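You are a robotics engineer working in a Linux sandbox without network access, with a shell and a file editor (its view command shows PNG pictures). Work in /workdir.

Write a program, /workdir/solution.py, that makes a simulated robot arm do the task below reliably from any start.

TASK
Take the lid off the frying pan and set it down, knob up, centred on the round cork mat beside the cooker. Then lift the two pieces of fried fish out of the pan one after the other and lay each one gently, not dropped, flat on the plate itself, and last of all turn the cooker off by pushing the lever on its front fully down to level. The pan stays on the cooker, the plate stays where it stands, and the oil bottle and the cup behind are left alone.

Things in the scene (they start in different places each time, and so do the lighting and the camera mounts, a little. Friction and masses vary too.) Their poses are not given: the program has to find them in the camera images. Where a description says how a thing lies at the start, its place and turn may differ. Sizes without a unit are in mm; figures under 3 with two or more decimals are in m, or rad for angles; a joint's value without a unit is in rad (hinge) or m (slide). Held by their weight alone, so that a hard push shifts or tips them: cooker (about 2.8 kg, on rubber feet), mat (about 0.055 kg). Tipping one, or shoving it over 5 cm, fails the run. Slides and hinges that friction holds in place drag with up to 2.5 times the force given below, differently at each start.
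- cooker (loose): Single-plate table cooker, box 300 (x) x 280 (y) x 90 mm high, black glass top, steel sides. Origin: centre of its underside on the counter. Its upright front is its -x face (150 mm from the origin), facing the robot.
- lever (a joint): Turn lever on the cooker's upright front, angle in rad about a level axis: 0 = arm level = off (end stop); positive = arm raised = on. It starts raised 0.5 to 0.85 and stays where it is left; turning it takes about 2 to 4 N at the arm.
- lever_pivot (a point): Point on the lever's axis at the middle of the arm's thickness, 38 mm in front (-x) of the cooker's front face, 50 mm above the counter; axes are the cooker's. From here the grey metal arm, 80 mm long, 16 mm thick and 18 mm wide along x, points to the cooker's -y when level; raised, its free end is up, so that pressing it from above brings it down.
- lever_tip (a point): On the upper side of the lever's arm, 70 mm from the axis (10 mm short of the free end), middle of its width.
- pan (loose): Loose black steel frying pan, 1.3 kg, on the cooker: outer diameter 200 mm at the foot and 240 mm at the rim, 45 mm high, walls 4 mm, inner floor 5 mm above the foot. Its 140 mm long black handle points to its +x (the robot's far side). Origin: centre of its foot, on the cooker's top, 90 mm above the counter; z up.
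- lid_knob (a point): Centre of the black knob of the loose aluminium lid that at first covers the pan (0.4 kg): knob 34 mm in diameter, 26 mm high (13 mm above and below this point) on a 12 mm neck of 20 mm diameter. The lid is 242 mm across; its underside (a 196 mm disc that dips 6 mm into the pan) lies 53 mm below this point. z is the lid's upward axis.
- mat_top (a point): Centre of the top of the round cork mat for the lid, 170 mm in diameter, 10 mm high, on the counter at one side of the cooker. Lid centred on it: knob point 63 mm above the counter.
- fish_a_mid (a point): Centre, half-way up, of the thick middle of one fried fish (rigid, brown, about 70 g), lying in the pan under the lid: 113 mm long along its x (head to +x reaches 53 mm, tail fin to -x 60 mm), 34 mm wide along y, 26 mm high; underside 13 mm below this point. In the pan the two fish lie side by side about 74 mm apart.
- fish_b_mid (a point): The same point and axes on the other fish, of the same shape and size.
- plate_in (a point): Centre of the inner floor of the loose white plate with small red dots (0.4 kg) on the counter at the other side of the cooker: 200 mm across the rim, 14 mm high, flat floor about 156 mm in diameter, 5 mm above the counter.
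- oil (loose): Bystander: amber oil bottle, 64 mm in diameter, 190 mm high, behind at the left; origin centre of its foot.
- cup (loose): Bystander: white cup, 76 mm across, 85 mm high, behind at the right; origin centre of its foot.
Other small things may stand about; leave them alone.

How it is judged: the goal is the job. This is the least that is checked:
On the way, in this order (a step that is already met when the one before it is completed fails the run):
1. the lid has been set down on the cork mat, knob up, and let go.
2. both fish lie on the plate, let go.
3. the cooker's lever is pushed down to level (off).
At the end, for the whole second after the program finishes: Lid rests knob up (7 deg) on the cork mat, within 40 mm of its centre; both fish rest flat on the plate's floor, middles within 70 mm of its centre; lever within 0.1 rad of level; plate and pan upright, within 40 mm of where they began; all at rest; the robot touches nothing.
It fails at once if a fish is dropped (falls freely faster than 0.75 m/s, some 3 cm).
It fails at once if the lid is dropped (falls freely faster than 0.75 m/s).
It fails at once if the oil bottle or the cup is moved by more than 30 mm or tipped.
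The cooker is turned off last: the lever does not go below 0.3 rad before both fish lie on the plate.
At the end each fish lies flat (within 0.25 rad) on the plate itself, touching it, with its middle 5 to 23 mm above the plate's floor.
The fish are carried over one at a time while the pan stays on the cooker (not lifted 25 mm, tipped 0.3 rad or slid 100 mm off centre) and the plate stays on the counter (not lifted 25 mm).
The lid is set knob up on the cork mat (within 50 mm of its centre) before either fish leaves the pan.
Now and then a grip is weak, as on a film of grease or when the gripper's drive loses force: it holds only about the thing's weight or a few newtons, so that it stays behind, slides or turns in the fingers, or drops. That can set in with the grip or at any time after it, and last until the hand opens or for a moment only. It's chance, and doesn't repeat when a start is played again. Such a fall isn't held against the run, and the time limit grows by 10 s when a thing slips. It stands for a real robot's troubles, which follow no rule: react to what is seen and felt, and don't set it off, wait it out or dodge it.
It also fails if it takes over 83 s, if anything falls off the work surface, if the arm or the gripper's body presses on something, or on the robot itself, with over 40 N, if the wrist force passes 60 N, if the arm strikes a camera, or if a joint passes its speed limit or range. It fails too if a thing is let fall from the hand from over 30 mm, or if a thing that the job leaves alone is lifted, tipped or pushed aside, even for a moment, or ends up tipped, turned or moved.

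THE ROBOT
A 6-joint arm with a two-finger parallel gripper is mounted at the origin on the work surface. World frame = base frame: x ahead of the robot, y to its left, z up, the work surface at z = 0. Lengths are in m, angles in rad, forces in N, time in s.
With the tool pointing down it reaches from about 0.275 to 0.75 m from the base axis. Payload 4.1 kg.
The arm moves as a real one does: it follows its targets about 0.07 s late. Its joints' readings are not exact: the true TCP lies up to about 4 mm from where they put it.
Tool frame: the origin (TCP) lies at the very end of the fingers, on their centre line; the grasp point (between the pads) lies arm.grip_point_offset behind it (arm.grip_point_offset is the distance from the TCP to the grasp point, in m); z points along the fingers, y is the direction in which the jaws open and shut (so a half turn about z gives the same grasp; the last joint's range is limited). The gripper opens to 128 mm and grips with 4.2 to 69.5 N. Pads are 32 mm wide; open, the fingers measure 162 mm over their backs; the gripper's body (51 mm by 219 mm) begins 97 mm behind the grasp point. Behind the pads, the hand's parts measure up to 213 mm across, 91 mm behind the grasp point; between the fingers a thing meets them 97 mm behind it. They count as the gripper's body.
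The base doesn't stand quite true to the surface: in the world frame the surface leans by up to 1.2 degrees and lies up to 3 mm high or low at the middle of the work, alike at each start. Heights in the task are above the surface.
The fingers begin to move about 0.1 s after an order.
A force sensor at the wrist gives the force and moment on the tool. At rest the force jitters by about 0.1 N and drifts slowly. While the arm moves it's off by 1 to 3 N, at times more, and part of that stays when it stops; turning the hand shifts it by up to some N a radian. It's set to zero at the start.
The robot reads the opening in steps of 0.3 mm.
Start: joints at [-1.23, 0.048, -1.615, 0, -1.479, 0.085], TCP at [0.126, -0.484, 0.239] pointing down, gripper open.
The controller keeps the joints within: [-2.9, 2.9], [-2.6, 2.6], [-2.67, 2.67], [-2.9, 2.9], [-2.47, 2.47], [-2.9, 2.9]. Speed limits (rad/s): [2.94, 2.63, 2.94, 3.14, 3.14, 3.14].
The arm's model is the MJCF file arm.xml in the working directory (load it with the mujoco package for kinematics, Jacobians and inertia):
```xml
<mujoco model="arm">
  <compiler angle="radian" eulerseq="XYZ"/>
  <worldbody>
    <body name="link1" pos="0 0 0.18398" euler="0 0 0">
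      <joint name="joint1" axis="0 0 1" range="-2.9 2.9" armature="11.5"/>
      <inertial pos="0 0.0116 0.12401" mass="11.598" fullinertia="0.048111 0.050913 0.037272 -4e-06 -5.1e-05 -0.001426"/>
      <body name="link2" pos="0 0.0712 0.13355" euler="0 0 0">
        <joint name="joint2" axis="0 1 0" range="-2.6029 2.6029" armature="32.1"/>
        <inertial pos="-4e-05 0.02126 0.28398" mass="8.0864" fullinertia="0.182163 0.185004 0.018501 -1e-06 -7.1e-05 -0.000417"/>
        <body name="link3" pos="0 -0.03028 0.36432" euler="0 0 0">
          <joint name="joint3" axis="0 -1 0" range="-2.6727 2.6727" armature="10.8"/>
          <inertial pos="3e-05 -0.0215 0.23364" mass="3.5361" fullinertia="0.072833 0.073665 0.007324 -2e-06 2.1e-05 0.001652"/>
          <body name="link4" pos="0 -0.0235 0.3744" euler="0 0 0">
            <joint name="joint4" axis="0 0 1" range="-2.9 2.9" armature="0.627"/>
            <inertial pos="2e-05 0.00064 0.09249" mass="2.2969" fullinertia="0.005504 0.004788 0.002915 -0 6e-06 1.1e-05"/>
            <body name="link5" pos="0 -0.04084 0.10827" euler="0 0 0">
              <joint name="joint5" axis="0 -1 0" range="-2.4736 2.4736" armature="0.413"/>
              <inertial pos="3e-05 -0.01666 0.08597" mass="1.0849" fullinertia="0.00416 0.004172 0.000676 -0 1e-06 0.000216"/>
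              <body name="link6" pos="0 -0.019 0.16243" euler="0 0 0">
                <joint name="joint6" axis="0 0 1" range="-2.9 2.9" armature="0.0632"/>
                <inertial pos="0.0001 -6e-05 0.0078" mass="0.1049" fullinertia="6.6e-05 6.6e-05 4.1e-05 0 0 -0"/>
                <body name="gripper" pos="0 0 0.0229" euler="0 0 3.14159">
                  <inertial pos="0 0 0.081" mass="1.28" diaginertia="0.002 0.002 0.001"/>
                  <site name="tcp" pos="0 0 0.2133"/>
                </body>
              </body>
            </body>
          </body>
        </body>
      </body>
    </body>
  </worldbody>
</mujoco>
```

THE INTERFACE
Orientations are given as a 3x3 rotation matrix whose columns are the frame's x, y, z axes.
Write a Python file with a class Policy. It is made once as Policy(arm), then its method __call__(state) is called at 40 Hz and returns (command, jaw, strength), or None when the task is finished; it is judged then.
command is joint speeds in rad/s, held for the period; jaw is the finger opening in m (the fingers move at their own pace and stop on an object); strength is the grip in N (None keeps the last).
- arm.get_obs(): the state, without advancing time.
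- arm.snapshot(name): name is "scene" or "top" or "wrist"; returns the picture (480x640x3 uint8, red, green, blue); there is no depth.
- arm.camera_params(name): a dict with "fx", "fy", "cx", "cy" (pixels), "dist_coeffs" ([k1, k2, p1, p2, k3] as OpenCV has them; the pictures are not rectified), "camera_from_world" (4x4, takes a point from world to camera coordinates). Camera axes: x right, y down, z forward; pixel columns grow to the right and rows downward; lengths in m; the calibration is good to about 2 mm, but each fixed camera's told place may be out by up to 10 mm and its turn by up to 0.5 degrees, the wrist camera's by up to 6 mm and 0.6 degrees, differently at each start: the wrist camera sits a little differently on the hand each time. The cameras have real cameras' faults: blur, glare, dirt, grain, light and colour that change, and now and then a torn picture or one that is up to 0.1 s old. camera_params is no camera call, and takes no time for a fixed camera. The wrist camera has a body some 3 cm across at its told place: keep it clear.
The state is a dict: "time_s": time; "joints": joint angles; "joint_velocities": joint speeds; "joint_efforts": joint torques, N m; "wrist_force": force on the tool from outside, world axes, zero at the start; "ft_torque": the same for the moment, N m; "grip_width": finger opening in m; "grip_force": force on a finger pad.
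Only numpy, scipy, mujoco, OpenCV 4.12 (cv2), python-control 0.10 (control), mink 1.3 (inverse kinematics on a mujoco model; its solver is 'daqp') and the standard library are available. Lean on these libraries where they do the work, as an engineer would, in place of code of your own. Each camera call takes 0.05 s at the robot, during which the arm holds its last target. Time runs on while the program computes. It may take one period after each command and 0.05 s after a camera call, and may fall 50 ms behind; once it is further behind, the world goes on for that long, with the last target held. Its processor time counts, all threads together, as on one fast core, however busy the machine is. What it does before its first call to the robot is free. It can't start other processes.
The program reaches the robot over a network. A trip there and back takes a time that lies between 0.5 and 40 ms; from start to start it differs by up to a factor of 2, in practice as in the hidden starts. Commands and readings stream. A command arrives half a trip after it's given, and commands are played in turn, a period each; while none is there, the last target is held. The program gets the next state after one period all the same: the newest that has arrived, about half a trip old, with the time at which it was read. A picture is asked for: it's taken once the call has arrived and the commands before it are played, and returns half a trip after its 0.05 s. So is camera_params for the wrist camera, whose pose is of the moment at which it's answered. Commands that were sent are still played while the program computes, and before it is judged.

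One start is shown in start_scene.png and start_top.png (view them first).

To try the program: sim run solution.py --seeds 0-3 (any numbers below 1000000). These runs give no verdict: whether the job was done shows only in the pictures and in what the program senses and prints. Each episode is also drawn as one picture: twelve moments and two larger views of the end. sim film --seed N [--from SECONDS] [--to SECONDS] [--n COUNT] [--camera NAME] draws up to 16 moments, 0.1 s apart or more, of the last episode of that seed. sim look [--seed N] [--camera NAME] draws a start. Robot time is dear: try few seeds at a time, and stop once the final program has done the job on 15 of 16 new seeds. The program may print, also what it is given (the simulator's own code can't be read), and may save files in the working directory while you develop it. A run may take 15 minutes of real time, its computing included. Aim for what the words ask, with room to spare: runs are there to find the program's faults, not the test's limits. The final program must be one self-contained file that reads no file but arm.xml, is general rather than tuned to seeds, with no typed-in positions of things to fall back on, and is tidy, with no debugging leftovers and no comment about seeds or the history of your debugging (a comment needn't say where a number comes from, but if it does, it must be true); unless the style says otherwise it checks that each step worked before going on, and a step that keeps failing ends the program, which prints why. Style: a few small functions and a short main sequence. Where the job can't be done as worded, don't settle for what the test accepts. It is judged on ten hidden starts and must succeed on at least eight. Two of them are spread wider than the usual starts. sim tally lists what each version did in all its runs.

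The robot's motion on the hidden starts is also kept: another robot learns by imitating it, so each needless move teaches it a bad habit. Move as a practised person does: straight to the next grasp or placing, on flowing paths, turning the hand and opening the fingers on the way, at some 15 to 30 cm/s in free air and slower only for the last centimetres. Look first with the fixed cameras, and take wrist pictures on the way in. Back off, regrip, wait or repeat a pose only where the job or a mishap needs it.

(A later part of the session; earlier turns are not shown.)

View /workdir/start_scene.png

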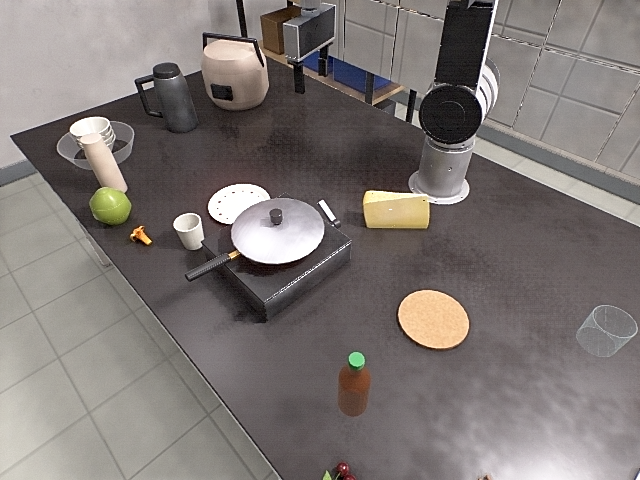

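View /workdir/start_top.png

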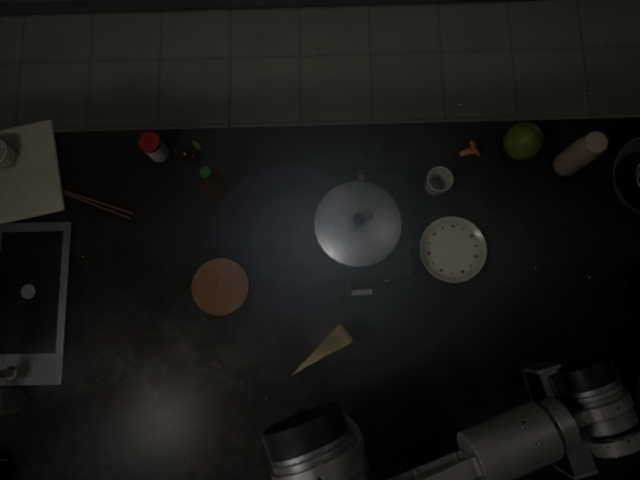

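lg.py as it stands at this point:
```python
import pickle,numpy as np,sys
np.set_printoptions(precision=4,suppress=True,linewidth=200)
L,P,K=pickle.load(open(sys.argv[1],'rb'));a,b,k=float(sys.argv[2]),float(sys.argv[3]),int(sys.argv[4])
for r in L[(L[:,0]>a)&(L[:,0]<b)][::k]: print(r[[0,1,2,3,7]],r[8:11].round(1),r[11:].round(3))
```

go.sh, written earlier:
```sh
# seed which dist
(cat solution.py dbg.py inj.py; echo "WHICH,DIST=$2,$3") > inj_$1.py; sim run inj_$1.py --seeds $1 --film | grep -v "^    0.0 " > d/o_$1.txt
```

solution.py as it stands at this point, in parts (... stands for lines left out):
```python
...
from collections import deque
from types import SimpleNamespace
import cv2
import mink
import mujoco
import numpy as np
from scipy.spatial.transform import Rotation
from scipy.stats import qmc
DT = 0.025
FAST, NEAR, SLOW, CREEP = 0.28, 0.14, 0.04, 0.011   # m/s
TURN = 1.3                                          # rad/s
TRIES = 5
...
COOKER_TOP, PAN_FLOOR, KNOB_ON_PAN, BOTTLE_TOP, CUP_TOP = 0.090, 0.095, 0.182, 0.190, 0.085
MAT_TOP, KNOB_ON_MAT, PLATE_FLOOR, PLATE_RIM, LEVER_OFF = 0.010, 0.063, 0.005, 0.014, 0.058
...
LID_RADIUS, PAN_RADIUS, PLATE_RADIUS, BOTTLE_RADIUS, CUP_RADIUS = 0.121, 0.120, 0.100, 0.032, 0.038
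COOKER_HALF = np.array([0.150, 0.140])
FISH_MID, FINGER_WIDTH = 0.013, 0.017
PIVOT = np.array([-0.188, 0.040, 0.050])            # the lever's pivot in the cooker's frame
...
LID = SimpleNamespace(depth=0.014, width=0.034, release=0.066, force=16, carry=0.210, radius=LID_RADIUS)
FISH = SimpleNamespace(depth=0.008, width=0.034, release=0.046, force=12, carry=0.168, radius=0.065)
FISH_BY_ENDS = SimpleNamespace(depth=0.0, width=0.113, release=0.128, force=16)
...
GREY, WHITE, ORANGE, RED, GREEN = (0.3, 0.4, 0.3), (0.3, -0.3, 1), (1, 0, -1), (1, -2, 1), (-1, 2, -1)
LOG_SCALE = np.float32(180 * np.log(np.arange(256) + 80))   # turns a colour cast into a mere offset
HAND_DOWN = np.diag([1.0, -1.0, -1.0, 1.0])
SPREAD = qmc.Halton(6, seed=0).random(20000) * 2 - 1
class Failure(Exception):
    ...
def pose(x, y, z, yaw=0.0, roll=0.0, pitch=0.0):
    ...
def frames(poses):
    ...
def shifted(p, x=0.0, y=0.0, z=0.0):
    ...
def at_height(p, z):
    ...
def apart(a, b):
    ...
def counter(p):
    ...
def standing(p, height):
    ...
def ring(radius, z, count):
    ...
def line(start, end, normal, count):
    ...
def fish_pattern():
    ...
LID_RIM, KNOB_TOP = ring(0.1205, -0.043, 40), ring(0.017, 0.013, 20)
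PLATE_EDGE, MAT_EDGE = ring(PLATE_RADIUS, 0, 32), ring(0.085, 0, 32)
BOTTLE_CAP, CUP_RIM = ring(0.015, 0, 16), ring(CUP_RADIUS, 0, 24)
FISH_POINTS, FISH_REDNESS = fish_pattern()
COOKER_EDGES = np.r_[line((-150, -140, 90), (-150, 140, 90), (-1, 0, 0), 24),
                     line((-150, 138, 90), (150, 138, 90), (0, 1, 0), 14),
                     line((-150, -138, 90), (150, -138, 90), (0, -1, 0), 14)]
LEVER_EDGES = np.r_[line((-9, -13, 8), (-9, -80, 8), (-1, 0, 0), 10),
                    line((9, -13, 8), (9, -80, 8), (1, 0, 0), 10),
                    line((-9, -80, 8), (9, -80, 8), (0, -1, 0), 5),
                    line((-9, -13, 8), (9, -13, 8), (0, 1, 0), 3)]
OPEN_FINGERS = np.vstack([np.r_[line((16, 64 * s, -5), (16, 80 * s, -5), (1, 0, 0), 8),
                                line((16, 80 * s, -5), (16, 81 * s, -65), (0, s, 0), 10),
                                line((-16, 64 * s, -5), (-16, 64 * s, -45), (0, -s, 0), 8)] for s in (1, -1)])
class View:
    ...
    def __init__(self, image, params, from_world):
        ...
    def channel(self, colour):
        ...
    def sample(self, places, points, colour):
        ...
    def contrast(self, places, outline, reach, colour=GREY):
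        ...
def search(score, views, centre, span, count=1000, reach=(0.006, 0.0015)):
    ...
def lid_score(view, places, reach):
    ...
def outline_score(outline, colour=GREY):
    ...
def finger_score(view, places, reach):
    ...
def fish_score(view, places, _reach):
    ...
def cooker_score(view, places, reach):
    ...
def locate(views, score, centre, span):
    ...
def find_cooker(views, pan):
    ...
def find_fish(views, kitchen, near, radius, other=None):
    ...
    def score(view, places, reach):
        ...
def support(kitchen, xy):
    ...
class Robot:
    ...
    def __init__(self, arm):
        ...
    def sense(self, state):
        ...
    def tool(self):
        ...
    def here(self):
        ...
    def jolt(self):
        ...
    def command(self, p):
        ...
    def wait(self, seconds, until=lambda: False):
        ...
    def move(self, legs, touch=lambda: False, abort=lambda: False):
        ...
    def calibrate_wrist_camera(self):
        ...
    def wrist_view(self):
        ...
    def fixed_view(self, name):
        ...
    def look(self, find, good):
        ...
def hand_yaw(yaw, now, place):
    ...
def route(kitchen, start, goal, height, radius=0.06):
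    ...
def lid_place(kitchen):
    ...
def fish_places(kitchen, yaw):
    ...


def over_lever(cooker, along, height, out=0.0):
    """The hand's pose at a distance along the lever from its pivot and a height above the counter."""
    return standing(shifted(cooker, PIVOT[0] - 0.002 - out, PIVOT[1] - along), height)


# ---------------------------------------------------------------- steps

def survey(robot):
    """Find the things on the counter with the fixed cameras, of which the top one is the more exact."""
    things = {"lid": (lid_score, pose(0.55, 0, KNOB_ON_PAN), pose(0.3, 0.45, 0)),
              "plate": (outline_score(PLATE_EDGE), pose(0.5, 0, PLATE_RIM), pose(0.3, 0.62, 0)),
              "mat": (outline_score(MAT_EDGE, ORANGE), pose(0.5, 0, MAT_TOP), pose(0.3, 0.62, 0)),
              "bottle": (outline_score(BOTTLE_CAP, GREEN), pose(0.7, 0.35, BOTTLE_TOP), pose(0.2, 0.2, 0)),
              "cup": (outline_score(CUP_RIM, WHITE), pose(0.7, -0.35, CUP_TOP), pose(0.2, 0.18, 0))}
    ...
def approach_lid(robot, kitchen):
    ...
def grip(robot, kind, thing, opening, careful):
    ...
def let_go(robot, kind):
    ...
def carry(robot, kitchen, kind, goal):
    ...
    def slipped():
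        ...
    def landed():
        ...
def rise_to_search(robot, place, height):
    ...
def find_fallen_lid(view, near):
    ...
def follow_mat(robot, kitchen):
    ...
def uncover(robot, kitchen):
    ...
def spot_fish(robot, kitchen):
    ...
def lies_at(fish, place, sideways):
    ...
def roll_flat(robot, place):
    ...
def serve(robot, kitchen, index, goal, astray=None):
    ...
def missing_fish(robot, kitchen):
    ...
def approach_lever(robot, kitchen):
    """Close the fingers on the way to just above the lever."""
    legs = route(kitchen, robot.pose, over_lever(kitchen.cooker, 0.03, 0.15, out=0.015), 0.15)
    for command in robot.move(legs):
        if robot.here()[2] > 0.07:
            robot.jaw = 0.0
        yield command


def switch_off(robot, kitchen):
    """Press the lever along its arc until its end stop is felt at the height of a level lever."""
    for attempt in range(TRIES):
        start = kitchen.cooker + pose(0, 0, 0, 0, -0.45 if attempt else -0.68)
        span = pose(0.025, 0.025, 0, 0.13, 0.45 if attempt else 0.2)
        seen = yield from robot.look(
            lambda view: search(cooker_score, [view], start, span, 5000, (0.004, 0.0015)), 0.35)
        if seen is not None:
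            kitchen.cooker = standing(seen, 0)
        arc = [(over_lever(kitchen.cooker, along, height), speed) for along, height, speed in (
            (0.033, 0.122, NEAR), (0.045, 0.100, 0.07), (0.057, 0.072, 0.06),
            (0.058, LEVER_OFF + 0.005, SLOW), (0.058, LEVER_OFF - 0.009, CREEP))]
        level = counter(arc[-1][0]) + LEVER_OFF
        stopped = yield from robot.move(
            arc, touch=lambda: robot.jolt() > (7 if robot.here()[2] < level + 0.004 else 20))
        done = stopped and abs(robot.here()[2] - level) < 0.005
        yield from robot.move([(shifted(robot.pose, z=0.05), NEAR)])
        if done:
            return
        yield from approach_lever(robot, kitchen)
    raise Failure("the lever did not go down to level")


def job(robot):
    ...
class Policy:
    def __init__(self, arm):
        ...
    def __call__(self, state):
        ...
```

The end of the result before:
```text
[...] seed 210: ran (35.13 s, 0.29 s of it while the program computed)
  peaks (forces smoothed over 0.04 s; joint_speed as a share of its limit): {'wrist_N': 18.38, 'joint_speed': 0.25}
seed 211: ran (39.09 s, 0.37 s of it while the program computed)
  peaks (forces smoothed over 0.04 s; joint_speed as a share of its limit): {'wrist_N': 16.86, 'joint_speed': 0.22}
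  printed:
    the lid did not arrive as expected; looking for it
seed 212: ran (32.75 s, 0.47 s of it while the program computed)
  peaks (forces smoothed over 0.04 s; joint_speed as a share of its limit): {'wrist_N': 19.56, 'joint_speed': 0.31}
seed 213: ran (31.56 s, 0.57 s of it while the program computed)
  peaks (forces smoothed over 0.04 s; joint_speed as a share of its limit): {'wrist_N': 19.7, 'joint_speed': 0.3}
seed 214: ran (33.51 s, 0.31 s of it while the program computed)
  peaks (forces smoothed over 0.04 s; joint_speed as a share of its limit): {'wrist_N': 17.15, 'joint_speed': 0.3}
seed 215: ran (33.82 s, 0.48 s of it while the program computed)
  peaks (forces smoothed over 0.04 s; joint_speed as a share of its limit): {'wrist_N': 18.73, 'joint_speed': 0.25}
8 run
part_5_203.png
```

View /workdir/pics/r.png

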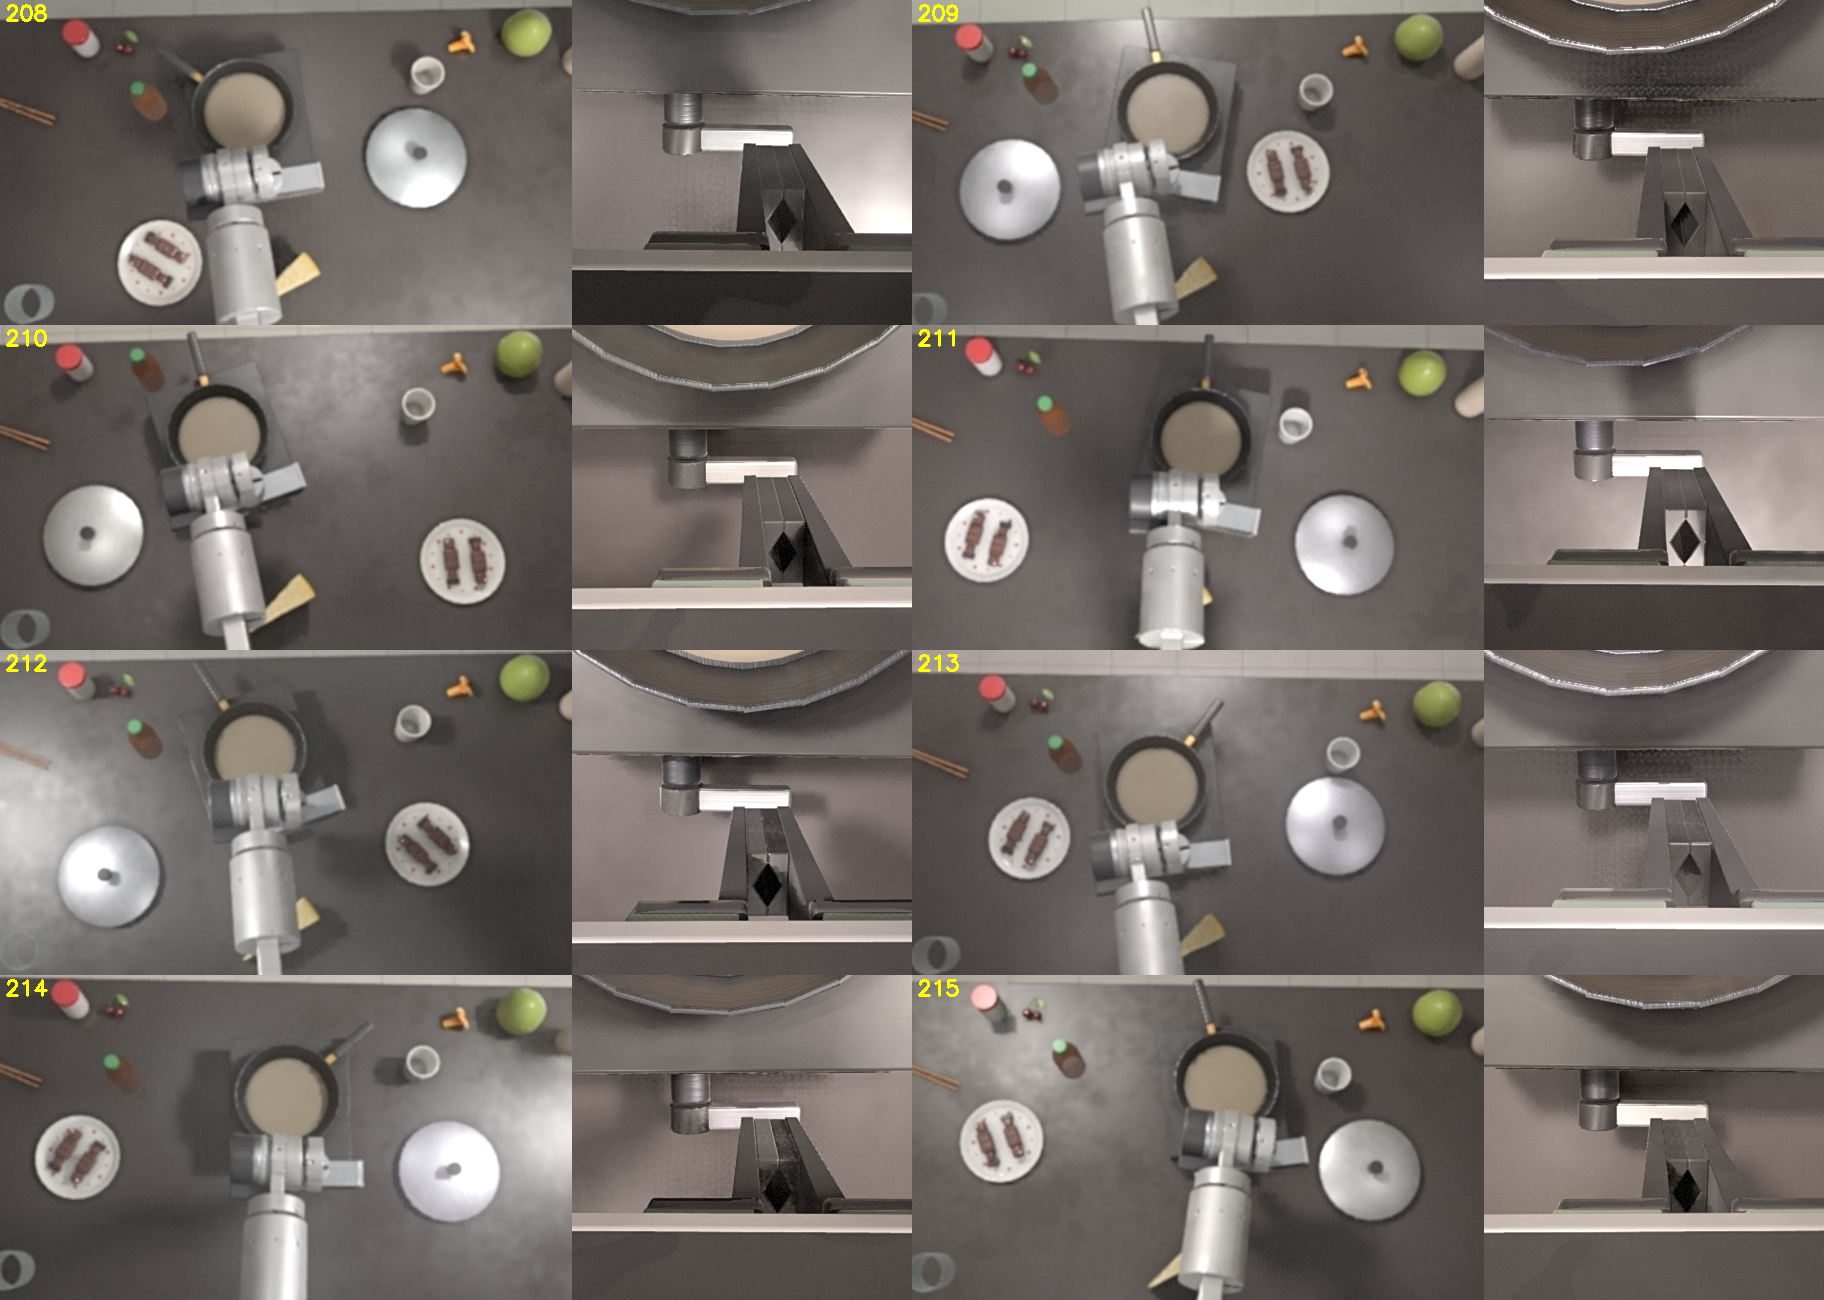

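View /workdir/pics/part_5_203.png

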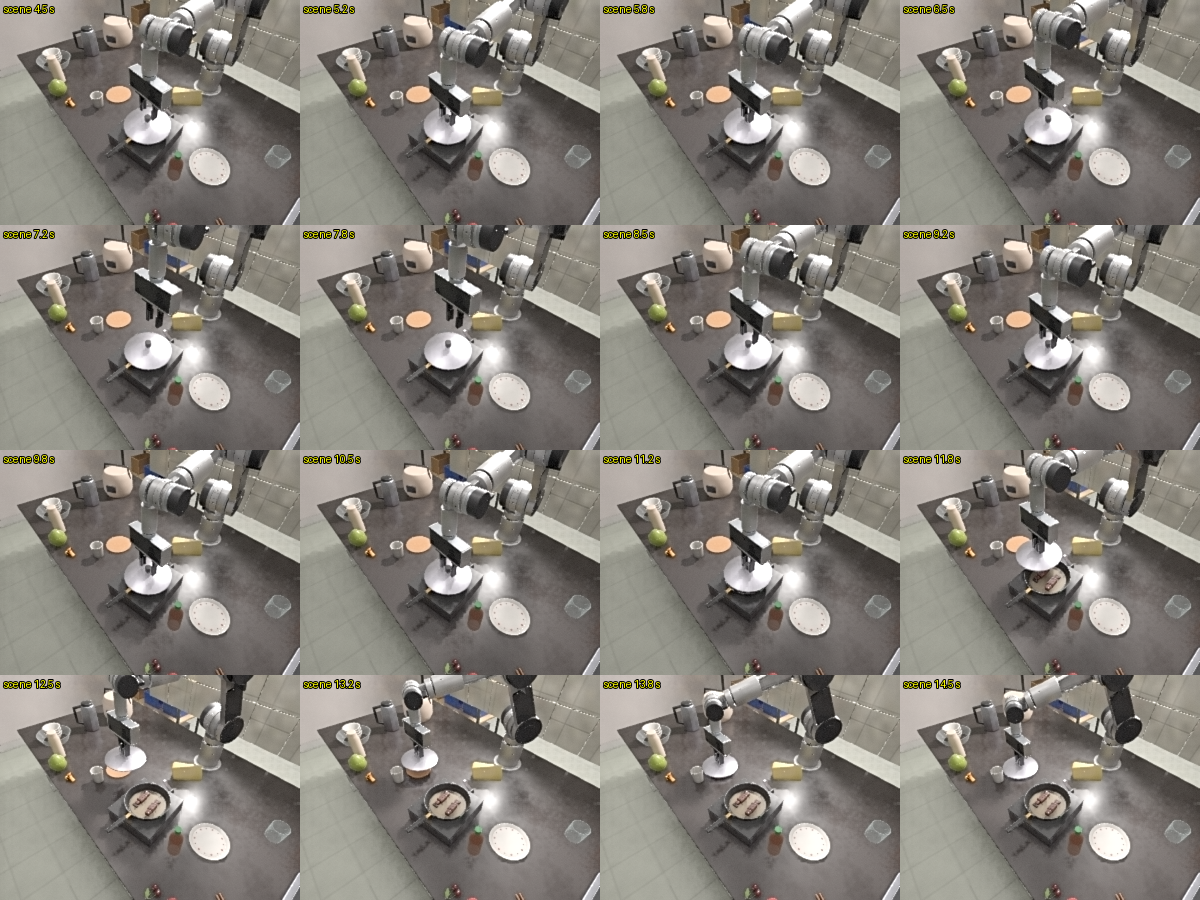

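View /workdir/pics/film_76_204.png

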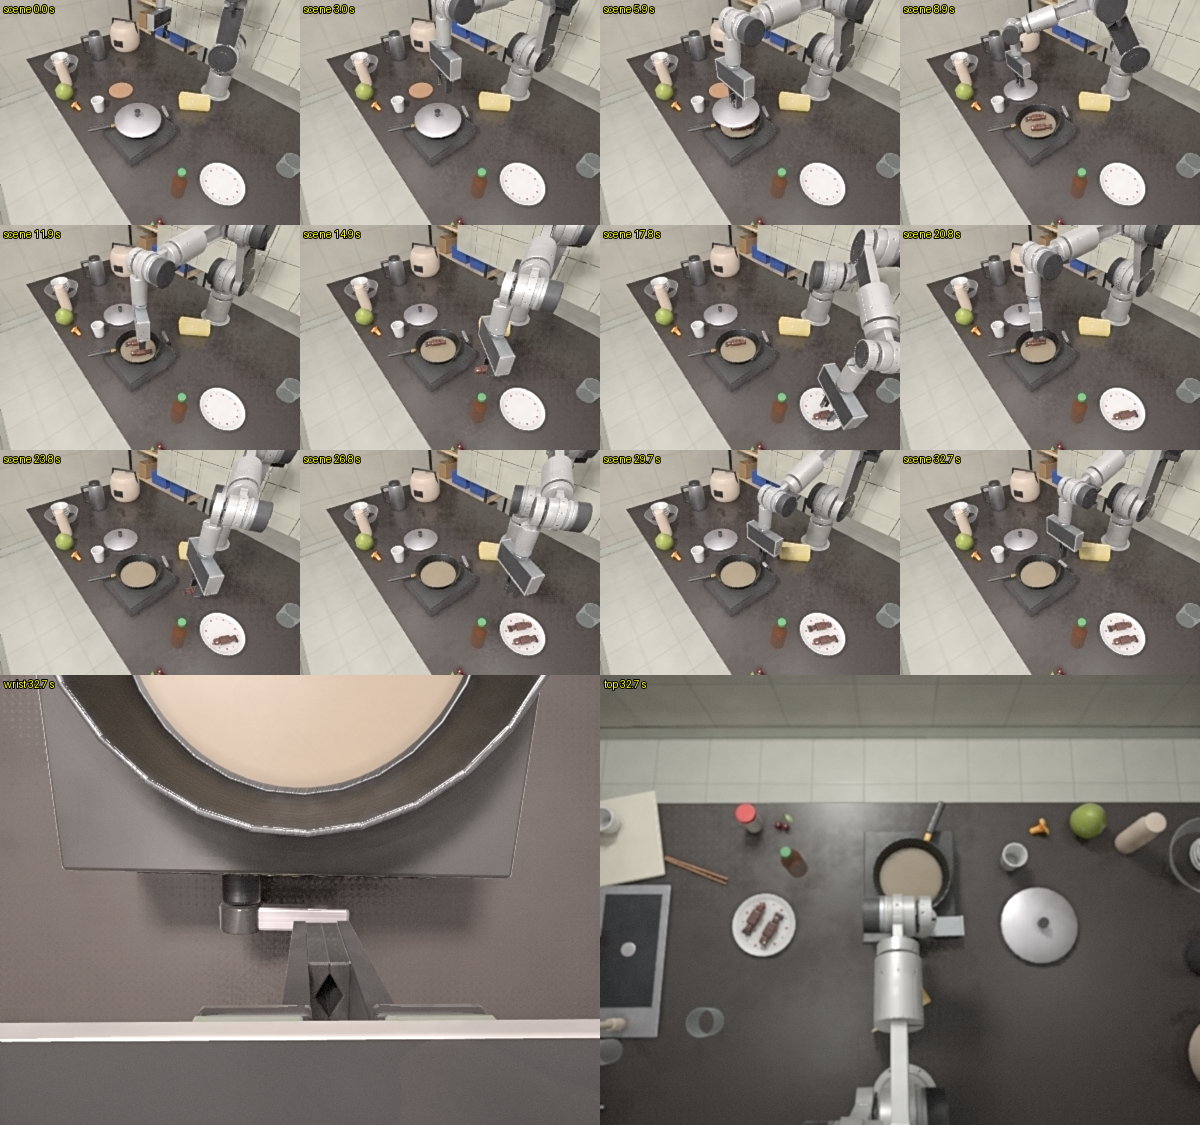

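```bash
cd /workdir; sim film --seed 211 --from 4.5 --to 15 --n 12 --camera scene; sim tally solution.py; mkdir -p dev_files; mv a_vis.py cap.py dbg.py dev.py ex.py go.sh inj*.py lg.py mo.py mot0.py p[12].py side.py t[1-7].py v*.py d dev_files/; rm -rf __pycache__; ls
```

View /workdir/pics/part_6_211.png

```text
picture: /workdir/pics/part_6_211.png
versions 1-14: 57 runs
version 15, inj_20.py: 1 runs, on seeds 20; peak wrist force 23 N, highest fall 14 mm, largest shift of a thing to be left alone 0 mm
version 16, inj_19.py: 1 runs, on seeds 19; peak wrist force 20 N, highest fall 122 mm, largest shift of a thing to be left alone 1 mm
version 17, inj_10.py: 1 runs, on seeds 10; peak wrist force 21 N, highest fall 16 mm, largest shift of a thing to be left alone 0 mm
version 18, inj_0.py: 1 runs, on seeds 0; peak wrist force 32 N, highest fall 18 mm, largest shift of a thing to be left alone 3 mm
version 19, inj_0.py: 1 runs, on seeds 0; peak wrist force 22 N, highest fall 24 mm, largest shift of a thing to be left alone 0 mm
version 20, inj_10.py: 1 runs, on seeds 10; peak wrist force 20 N, highest fall 28 mm, largest shift of a thing to be left alone 0 mm
version 21, inj_0.py: 1 runs, on seeds 0; peak wrist force 16 N, highest fall 0 mm, largest shift of a thing to be left alone 1 mm
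version 22, inj_7.py: 1 runs, on seeds 7; peak wrist force 60 N, highest fall 0 mm, largest shift of a thing to be left alone 0 mm
version 23, inj_0.py: 1 runs, on seeds 0; peak wrist force 16 N, highest fall 0 mm, largest shift of a thing to be left alone 0 mm
version 24, inj_10.py: 1 runs, on seeds 10; peak wrist force 61 N, highest fall 0 mm, largest shift of a thing to be left alone 0 mm
version 25, inj_0.py: 1 runs, on seeds 0; peak wrist force 20 N, highest fall 2 mm, largest shift of a thing to be left alone 0 mm
version 26, solution.py as it stands: 16 runs, on seeds 200-215; peak wrist force 32 N, highest fall 0 mm, largest shift of a thing to be left alone 3 mm
arm.xml
dev_files
pics
solution.py
start_scene.png
start_top.png
```

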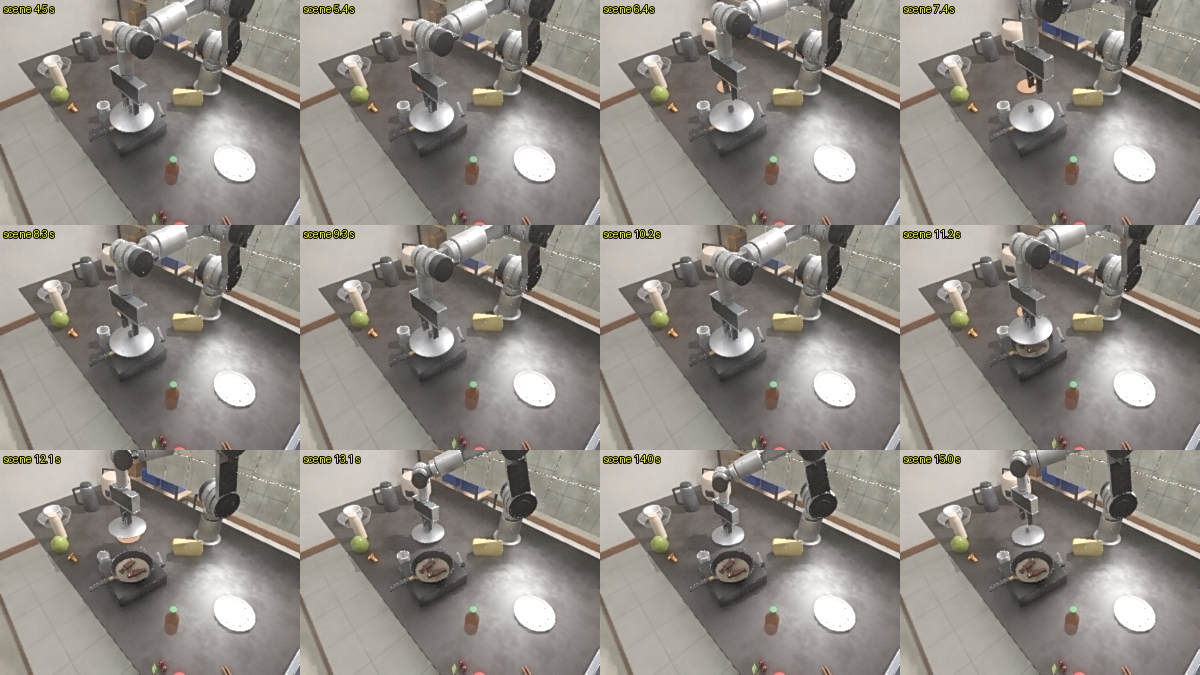

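```bash
cd /workdir; mkdir -p d; cat solution.py dev_files/dbg.py > dev.py; sim run dev.py --seeds 204; sim tally dev.py | tail -2; python - <<'E'
import pickle,glob,numpy as np
np.set_printoptions(precision=4,suppress=True,linewidth=200)
L,P,K=pickle.load(open(sorted(glob.glob('d/run*'))[-1],'rb'));print(K)
for r in L[abs(L[:,13])>7]:print(r[[0,1,2,3,7]],r[8:11].round(1),r[11:].round(3))
E
```

```text
seed 204: ran (35.6 s, 0.33 s of it while the program computed)
  peaks (forces smoothed over 0.04 s; joint_speed as a share of its limit): {'wrist_N': 30.08, 'joint_speed': 0.28}
  printed:
    3.62 lid_sc [ 0.657 -0.018  0.183  0.   ] 0.84
    lid nudge 0.0 mat [ 0.5205 -0.4274] plate [0.5265 0.4493] ck [ 0.6647 -0.0087  0.0008  0.0083]
    8.79 touch dz -0.4 w 0.0336
    8.99 fish [ 0.645 -0.055  0.109  2.585] 0.88
    8.99 fish [ 0.664  0.016  0.109 -0.531] 0.87
    11.81 fish [ 0.666  0.015  0.109 -0.512] 0.92
    17.11 touch dz -0.9 w 0.0339
    20.42 fish [ 0.646 -0.056  0.109  2.612] 0.94
    25.74 touch dz -0.4 w 0.0343
    28.34 fish [ 0.547  0.477  0.018 -0.463] 0.85
    28.34 fish [0.51  0.425 0.018 2.646] 0.81
    28.62 cooker [ 0.663 -0.013  0.001  0.034 -0.792  0.   ] 0.68
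    29.52 touch dz 44.7 w 0.0003
    31.11 cooker [ 0.663 -0.015  0.001  0.025 -0.526  0.   ] 0.71
    33.33 touch dz -0.5 w 0.0003
    d/run1799219275.41.pkl
seed 204 drawn, picture: /workdir/pics/film_85_204.png
1 run
version 26, solution.py: 16 runs, on seeds 200-215; peak wrist force 32 N, highest fall 0 mm, largest shift of a thing to be left alone 3 mm
version 27, dev.py as it stands: 1 runs, on seeds 204; peak wrist force 30 N, highest fall 0 mm, largest shift of a thing to be left alone 0 mm
{'lid': array([ 0.6566, -0.0184,  0.1829,  0.    ,  0.    ,  0.    ]), 'plate': array([0.5265, 0.4493, 0.014 , 0.    , 0.    , 0.    ]), 'mat': array([ 0.5205, -0.4274,  0.0135,  0.    ,  0.    ,  0.    ]), 'bottle': array([0.713 , 0.3495, 0.189 , 0.    , 0.    , 0.    ]), 'cup': array([ 0.7334, -0.3461,  0.0867,  0.    ,  0.    ,  0.    ]), 'cooker': array([ 0.6626, -0.0146,  0.0009,  0.0246,  0.    ,  0.    ]), 'pan': array([ 0.6566, -0.0184,  0.1829,  0.    ,  0.    ,  0.    ]), 'fish': [array([ 0.5416,  0.4775,  0.018 , -0.4914,  0.    ,  0.    ]), array([ 0.5114,  0.4211,  0.018 , -0.4914,  0.    ,  0.    ])]}
[ 8.7667  0.5205 -0.4274  0.0537  0.0537] [-1.3  0.1  9.8] [ 0.034 15.999 14.169]
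[ 8.7917  0.5205 -0.4274  0.0537  0.0537] [-1.8  2.  17.5] [ 0.034 15.999 21.819]
[ 8.8167  0.5205 -0.4274  0.0537  0.0536] [-2.6  2.5 17.8] [ 0.034 15.999 22.149]
[ 8.8417  0.5205 -0.4274  0.0537  0.0537] [-1.5  0.7 11.2] [ 0.034 15.999 15.435]
[17.0833  0.5416  0.4775  0.0106  0.0106] [-2.7 -0.9 15.9] [ 0.034 12.055 16.501]
[17.1083  0.5416  0.4775  0.0106  0.0106] [-3.7 -1.3 21.2] [ 0.034 12.082 21.73 ]
[17.1333  0.5416  0.4775  0.0106  0.0106] [-4.4 -2.  19.4] [ 0.034 12.075 20.016]
[17.1583  0.5416  0.4775  0.0106  0.0106] [-2.7 -1.4 14. ] [ 0.034 12.043 14.564]
[25.7167  0.5114  0.4211  0.0112  0.0112] [-3.1 -1.4 14.8] [ 0.034 12.011 15.535]
[25.7417  0.5114  0.4211  0.0112  0.0111] [-3.2 -1.2 22.5] [ 0.034 12.098 23.26 ]
[25.7667  0.5114  0.4211  0.0112  0.0111] [-3.6 -2.3 22.7] [ 0.034 12.059 23.367]
[25.7917  0.5114  0.4211  0.0112  0.0111] [-1.7 -1.5 14.1] [ 0.034 12.016 14.737]
[29.3     0.4728 -0.0202  0.1101  0.1155] [ -1.7 -10.2  17.8] [ 0.     9.055 17.522]
[29.325   0.4728 -0.0211  0.1086  0.1139] [ -2.7 -12.5  18.2] [ 0.     9.639 17.835]
[29.35    0.4728 -0.0219  0.1071  0.1127] [-2.9 -9.6 14.6] [ 0.     7.556 14.175]
[29.375   0.4729 -0.0227  0.1055  0.1116] [ -5.4 -11.7  17.3] [ 0.     8.906 16.816]
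[29.4     0.4729 -0.0234  0.104   0.1106] [ -6.4 -13.   18.4] [ 0.     9.381 17.771]
[29.425   0.4729 -0.0242  0.1025  0.1096] [ -7.2 -13.5  18.6] [ 0.     9.358 18.008]
[29.45    0.4729 -0.0249  0.1011  0.1086] [ -7.4 -14.6  19. ] [ 0.     9.603 18.363]
[29.475   0.473  -0.0256  0.0996  0.1075] [ -8.3 -16.4  20.1] [ 0.    10.027 19.515]
[29.5     0.473  -0.0256  0.1063  0.1063] [ -8.5 -17.7  21. ] [ 0.    10.388 20.379]
[29.525   0.473  -0.0256  0.1063  0.1051] [ -8.9 -20.   21.1] [ 0.    10.718 13.525]
[29.625   0.473  -0.0256  0.1067  0.103 ] [-0.1 -7.   4.6] [  0.      2.406 -12.665]
[29.65    0.473  -0.0256  0.1071  0.1035] [ 0.4 -0.2 -0.3] [  0.      0.022 -17.624]
[29.675   0.473  -0.0256  0.1078  0.104 ] [0.3 0.6 0.1] [  0.      0.    -17.206]
[29.7     0.473  -0.0256  0.1087  0.1045] [-0.   0.4  0. ] [  0.      0.    -17.277]
[29.725   0.473  -0.0256  0.11    0.1051] [ 0.5 -0.4 -0. ] [  0.      0.    -17.349]
[29.75    0.473  -0.0256  0.1116  0.1056] [ 0.5 -0.5 -0.2] [  0.      0.    -17.545]
[29.775   0.473  -0.0256  0.1135  0.1063] [ 0.3 -0.5 -0.4] [  0.      0.    -17.732]
[29.8     0.473  -0.0256  0.1158  0.107 ] [ 0.2 -0.4 -1. ] [  0.      0.    -16.926]
[29.825   0.473  -0.0256  0.1185  0.1079] [-0.2 -0.6 -1. ] [  0.      0.    -14.588]
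[29.85    0.473  -0.0256  0.1214  0.1091] [-0.2 -1.  -0.8] [ 0.     0.    -9.399]
[33.3083  0.4731 -0.0372  0.06    0.06  ] [-1.7 -4.4 12.6] [0.    6.387 9.16 ]
[33.3333  0.4731 -0.0372  0.06    0.0599] [-2.6 -4.5 16.6] [ 0.     8.322 13.11 ]
[33.3583  0.4731 -0.0372  0.06    0.0598] [-3.1 -4.3 19.4] [ 0.     9.76  15.851]
[33.3833  0.4731 -0.0372  0.0601  0.0597] [-3.  -4.1 19.2] [ 0.     9.751 15.648]
[33.4083  0.4731 -0.0372  0.0602  0.0598] [-2.4 -3.9 13.8] [ 0.     6.94  10.221]
```

```bash
cd /workdir; python - <<'E'
s=open('solution.py').read()
a='''        arc = [(over_lever(kitchen.cooker, along, height), speed) for along, height, speed in (
            (0.033, 0.122, NEAR), (0.045, 0.100, 0.07), (0.057, 0.072, 0.06),
            (0.058, LEVER_OFF + 0.005, SLOW), (0.058, LEVER_OFF - 0.009, CREEP))]
'''
b='''        # While the lever is steep the fingers move outwards with its tip; pressed straight down it would jam.
        arc = [(over_lever(kitchen.cooker, along, height), speed) for along, height, speed in (
            (0.025, 0.126, NEAR), (0.040, 0.115, 0.08), (0.051, 0.107, 0.07), (0.059, 0.098, 0.07),
            (0.064, 0.088, 0.07), (0.066, 0.072, 0.06), (0.066, LEVER_OFF + 0.005, SLOW),
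            (0.066, LEVER_OFF - 0.009, CREEP))]
'''
assert a in s
s=s.replace(a,b).replace("over_lever(kitchen.cooker, 0.03, 0.15","over_lever(kitchen.cooker, 0.025, 0.15")
open('solution.py','w').write(s)
E
cat solution.py dev_files/dbg.py > dev.py; sim run dev.py --seeds 204 | tail -8; sim tally dev.py | tail -1; python dev_files/lg.py $(ls d/run*|tail -1) 28.9 31.2 3
```

```text
    26.01 touch dz -0.3 w 0.0343
    28.58 fish [ 0.546  0.478  0.018 -0.484] 0.85
    28.58 fish [ 0.504  0.43   0.018 -0.513] 0.82
    28.87 cooker [ 0.663 -0.013  0.001  0.025 -0.836  0.   ] 0.7
    31.24 touch dz -0.5 w 0.0003
    d/run1799219399.18.pkl
seed 204 drawn, picture: /workdir/pics/film_86_204.png
1 run
version 28, dev.py as it stands: 1 runs, on seeds 204; peak wrist force 19 N, highest fall 0 mm, largest shift of a thing to be left alone 0 mm
[28.9167  0.4595  0.0046  0.1522  0.1531] [ 0.3 -0.4 -0.1] [0. 0. 0.]
[28.9917  0.4598  0.0044  0.1516  0.1531] [ 0.2 -0.4  0. ] [0.    0.    0.078]
[29.0667  0.4611  0.0036  0.1492  0.1529] [ 0.2 -0.2  0.1] [0.    0.    0.112]
[29.1417  0.4637  0.002   0.1443  0.1521] [ 0.1 -0.5  0.5] [0.    0.    0.518]
[29.2167  0.4671 -0.0006  0.1376  0.1494] [-0.1 -0.   1. ] [0.    0.    0.961]
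[29.2917  0.4702 -0.0042  0.1308  0.1436] [ 0.2 -0.   0.4] [0.    0.    0.368]
[29.3667  0.472  -0.0084  0.1253  0.1355] [ 0.7  0.  -0.1] [ 0.     0.    -0.102]
[29.4417  0.4727 -0.013   0.1211  0.1274] [ 0.8  0.6 -0.9] [ 0.     0.    -0.936]
[29.5167  0.4729 -0.0177  0.1176  0.1213] [ 0.6 -0.4 -1.1] [ 0.     0.    -1.128]
[29.5917  0.473  -0.0221  0.1143  0.1176] [-0.1 -0.3 -0.3] [ 0.     0.002 -0.239]
[29.6667  0.4731 -0.0262  0.1111  0.1157] [-0.   2.   2.1] [0.    0.987 2.143]
[29.7417  0.4732 -0.03    0.1077  0.1141] [-0.5  1.1  2. ] [0.    0.995 2.096]
[29.8167  0.4733 -0.0335  0.104   0.1118] [-1.2  1.2  2.2] [0.    1.068 2.298]
[29.8917  0.4733 -0.0366  0.0998  0.1083] [-1.8  0.4  3.7] [0.    1.665 1.67 ]
[29.9667  0.4734 -0.0392  0.0953  0.1039] [-1.9 -4.4  7.1] [0.    3.876 4.964]
[30.0417  0.4735 -0.0411  0.0906  0.0993] [-1.3 -6.4  8. ] [0.    4.589 5.675]
[30.1167  0.4735 -0.0424  0.0861  0.0946] [ -1.7 -10.    9.7] [0.    5.428 6.425]
[30.1917  0.4735 -0.0431  0.0817  0.0901] [ -1.7 -13.6  10.7] [0.    6.293 3.942]
[30.2667  0.4735 -0.0436  0.0776  0.0857] [ -1.6 -13.9   9.9] [0.    5.83  2.147]
[30.3417  0.4735 -0.0439  0.0738  0.0813] [-0.5 -7.6  6.1] [ 0.     2.771 -2.204]
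[30.4167  0.4735 -0.0441  0.0705  0.0769] [ 0.6 -4.3  3.7] [ 0.     2.161 -4.615]
[30.4917  0.4735 -0.0441  0.0679  0.0731] [ 0.8 -4.   3.7] [ 0.     1.919 -4.644]
[30.5667  0.4735 -0.0441  0.0658  0.0698] [ 0.8 -3.4  3.6] [ 0.     1.766 -3.504]
[30.6417  0.4735 -0.0441  0.0644  0.0673] [ 0.5 -3.6  3.2] [ 0.     1.677 -1.099]
[30.7167  0.4735 -0.0441  0.0635  0.0656] [ 0.3 -3.5  3. ] [ 0.     1.605 -0.631]
[30.7917  0.4735 -0.0441  0.0626  0.0645] [ 0.3 -3.4  2.9] [ 0.     1.563 -0.537]
[30.8667  0.4735 -0.0441  0.0618  0.0638] [-0.1 -3.3  3.1] [ 0.     1.549 -0.087]
[30.9417  0.4735 -0.0441  0.061   0.0632] [-0.5 -3.4  3.3] [0.    1.545 0.112]
[31.0167  0.4735 -0.0441  0.0601  0.0624] [-0.5 -3.   3.2] [0.    1.537 0.031]
[31.0917  0.4735 -0.0441  0.0593  0.0615] [-0.2 -2.9  3. ] [ 0.     1.53  -0.094]
[31.1667  0.4735 -0.0441  0.0585  0.0606] [-0.2 -3.6  3.2] [0.    1.568 0.134]
```

```bash
cd /workdir; python - <<'E'
s=open('solution.py').read()
i=s.index("        # While the lever is steep");j=s.index("        level = counter(arc")
s=s[:i]+"        arc = lever_arc(kitchen.cooker)\n"+s[j:]
a='''

# ---------------------------------------------------------------- steps'''
s=s.replace(a,'''

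def lever_arc(cooker):
    """Legs on which the fingertips ride the lever's free end; pressed straight down, a steep lever jams."""
    def riding(angle):
        along, up = 0.080 * np.cos(angle) - 0.008 * np.sin(angle), 0.080 * np.sin(angle) + 0.008 * np.cos(angle)
        return over_lever(cooker, along - 0.011, PIVOT[2] + up)

    swing = [(riding(angle), 0.07) for angle in np.linspace(0.9, 0.18, 7)]
    return [(riding(1.05), NEAR), *swing, (riding(0.06), SLOW), (shifted(riding(0.0), z=-0.009), CREEP)]
'''+a)
s=s.replace("over_lever(kitchen.cooker, 0.025, 0.15","over_lever(kitchen.cooker, 0.022, 0.15")
open('solution.py','w').write(s)
E
cat solution.py dev_files/dbg.py > dev.py; sim run dev.py --seeds 204 | tail -6; python dev_files/lg.py $(ls d/run*|tail -1) 28.9 31.6 4
```

```text
    28.57 fish [ 0.51   0.426  0.018 -3.645] 0.85
    28.86 cooker [ 0.663 -0.014  0.001  0.024 -0.844  0.   ] 0.7
    31.26 touch dz -0.6 w 0.0003
    d/run1799219493.30.pkl
seed 204 drawn, picture: /workdir/pics/film_87_204.png
1 run
[28.9083  0.4596  0.0076  0.1522  0.153 ] [ 0.2 -0.3 -0.2] [ 0.    0.   -0.05]
[29.0083  0.4602  0.0072  0.151   0.153 ] [ 0.1 -0.2  0. ] [0.    0.    0.138]
[29.1083  0.4625  0.0059  0.1462  0.1526] [ 0.  -0.4  0. ] [0.    0.    0.016]
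[29.2083  0.4665  0.0031  0.1376  0.1495] [ 0.1 -0.   0.7] [0.    0.    0.638]
[29.3083  0.4702 -0.001   0.1287  0.1415] [ 0.2 -0.4  0.3] [0.   0.   0.27]
[29.4083  0.4721 -0.0063  0.1227  0.1303] [ 0.4  0.7 -0.8] [ 0.     0.    -0.937]
[29.5083  0.4725 -0.0122  0.1184  0.1212] [ 0.7  0.  -0.9] [ 0.     0.    -0.974]
[29.6083  0.4727 -0.0182  0.1139  0.1171] [ 0.2 -0.3  0.1] [ 0.     0.    -0.015]
[29.7083  0.4728 -0.0238  0.1088  0.1151] [-0.7  1.7  2.4] [0.    1.057 2.435]
[29.8083  0.4729 -0.0289  0.1033  0.112 ] [-1.5  1.6  2.2] [0.    1.169 2.268]
[29.9083  0.473  -0.0332  0.0977  0.1063] [-1.1 -1.7  5.3] [0.    2.732 4.12 ]
[30.0083  0.4731 -0.0367  0.0921  0.0999] [ 0.1 -3.8  6.1] [0.    3.682 3.771]
[30.1083  0.4732 -0.0397  0.0864  0.0939] [-0.4 -5.2  6.5] [0.    3.715 2.439]
[30.2083  0.4733 -0.0421  0.0807  0.0883] [-0.7 -5.1  5.8] [0.    3.564 0.051]
[30.3083  0.4733 -0.044   0.0754  0.0826] [-0.8 -5.3  5.4] [ 0.     2.619 -0.375]
[30.4083  0.4733 -0.0452  0.071   0.077 ] [-0.4 -4.3  3.8] [ 0.     2.158 -2.047]
[30.5083  0.4734 -0.046   0.0675  0.0722] [ 0.2 -3.9  3.3] [ 0.     1.851 -2.293]
[30.6083  0.4734 -0.0464  0.0651  0.0684] [ 0.  -3.7  3.1] [ 0.     1.696 -1.566]
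[30.7083  0.4734 -0.0466  0.0635  0.0659] [-0.2 -3.3  3. ] [ 0.     1.592 -0.665]
[30.8083  0.4734 -0.0467  0.0624  0.0643] [-0.4 -3.   2.8] [ 0.     1.53  -0.404]
[30.9083  0.4734 -0.0467  0.0613  0.0634] [-0.7 -2.9  3.1] [ 0.     1.496 -0.028]
[31.0083  0.4734 -0.0468  0.0602  0.0624] [-0.8 -2.8  3. ] [ 0.     1.496 -0.06 ]
[31.1083  0.4734 -0.0468  0.0591  0.0613] [-0.9 -2.8  2.9] [ 0.     1.483 -0.138]
[31.2083  0.4734 -0.0469  0.058   0.0601] [-1.5 -3.5  9.9] [0.    4.997 6.815]
[31.3083  0.4734 -0.0469  0.06    0.0597] [-3.1 -2.2 19. ] [ 0.     9.632 15.951]
[31.4083  0.4734 -0.0469  0.0614  0.0601] [-1.5 -2.4  6.1] [0.    2.996 1.95 ]
[31.5083  0.4734 -0.0469  0.0672  0.0605] [ 0.8 -0.2 -0.4] [ 0.     0.013 -5.252]
```

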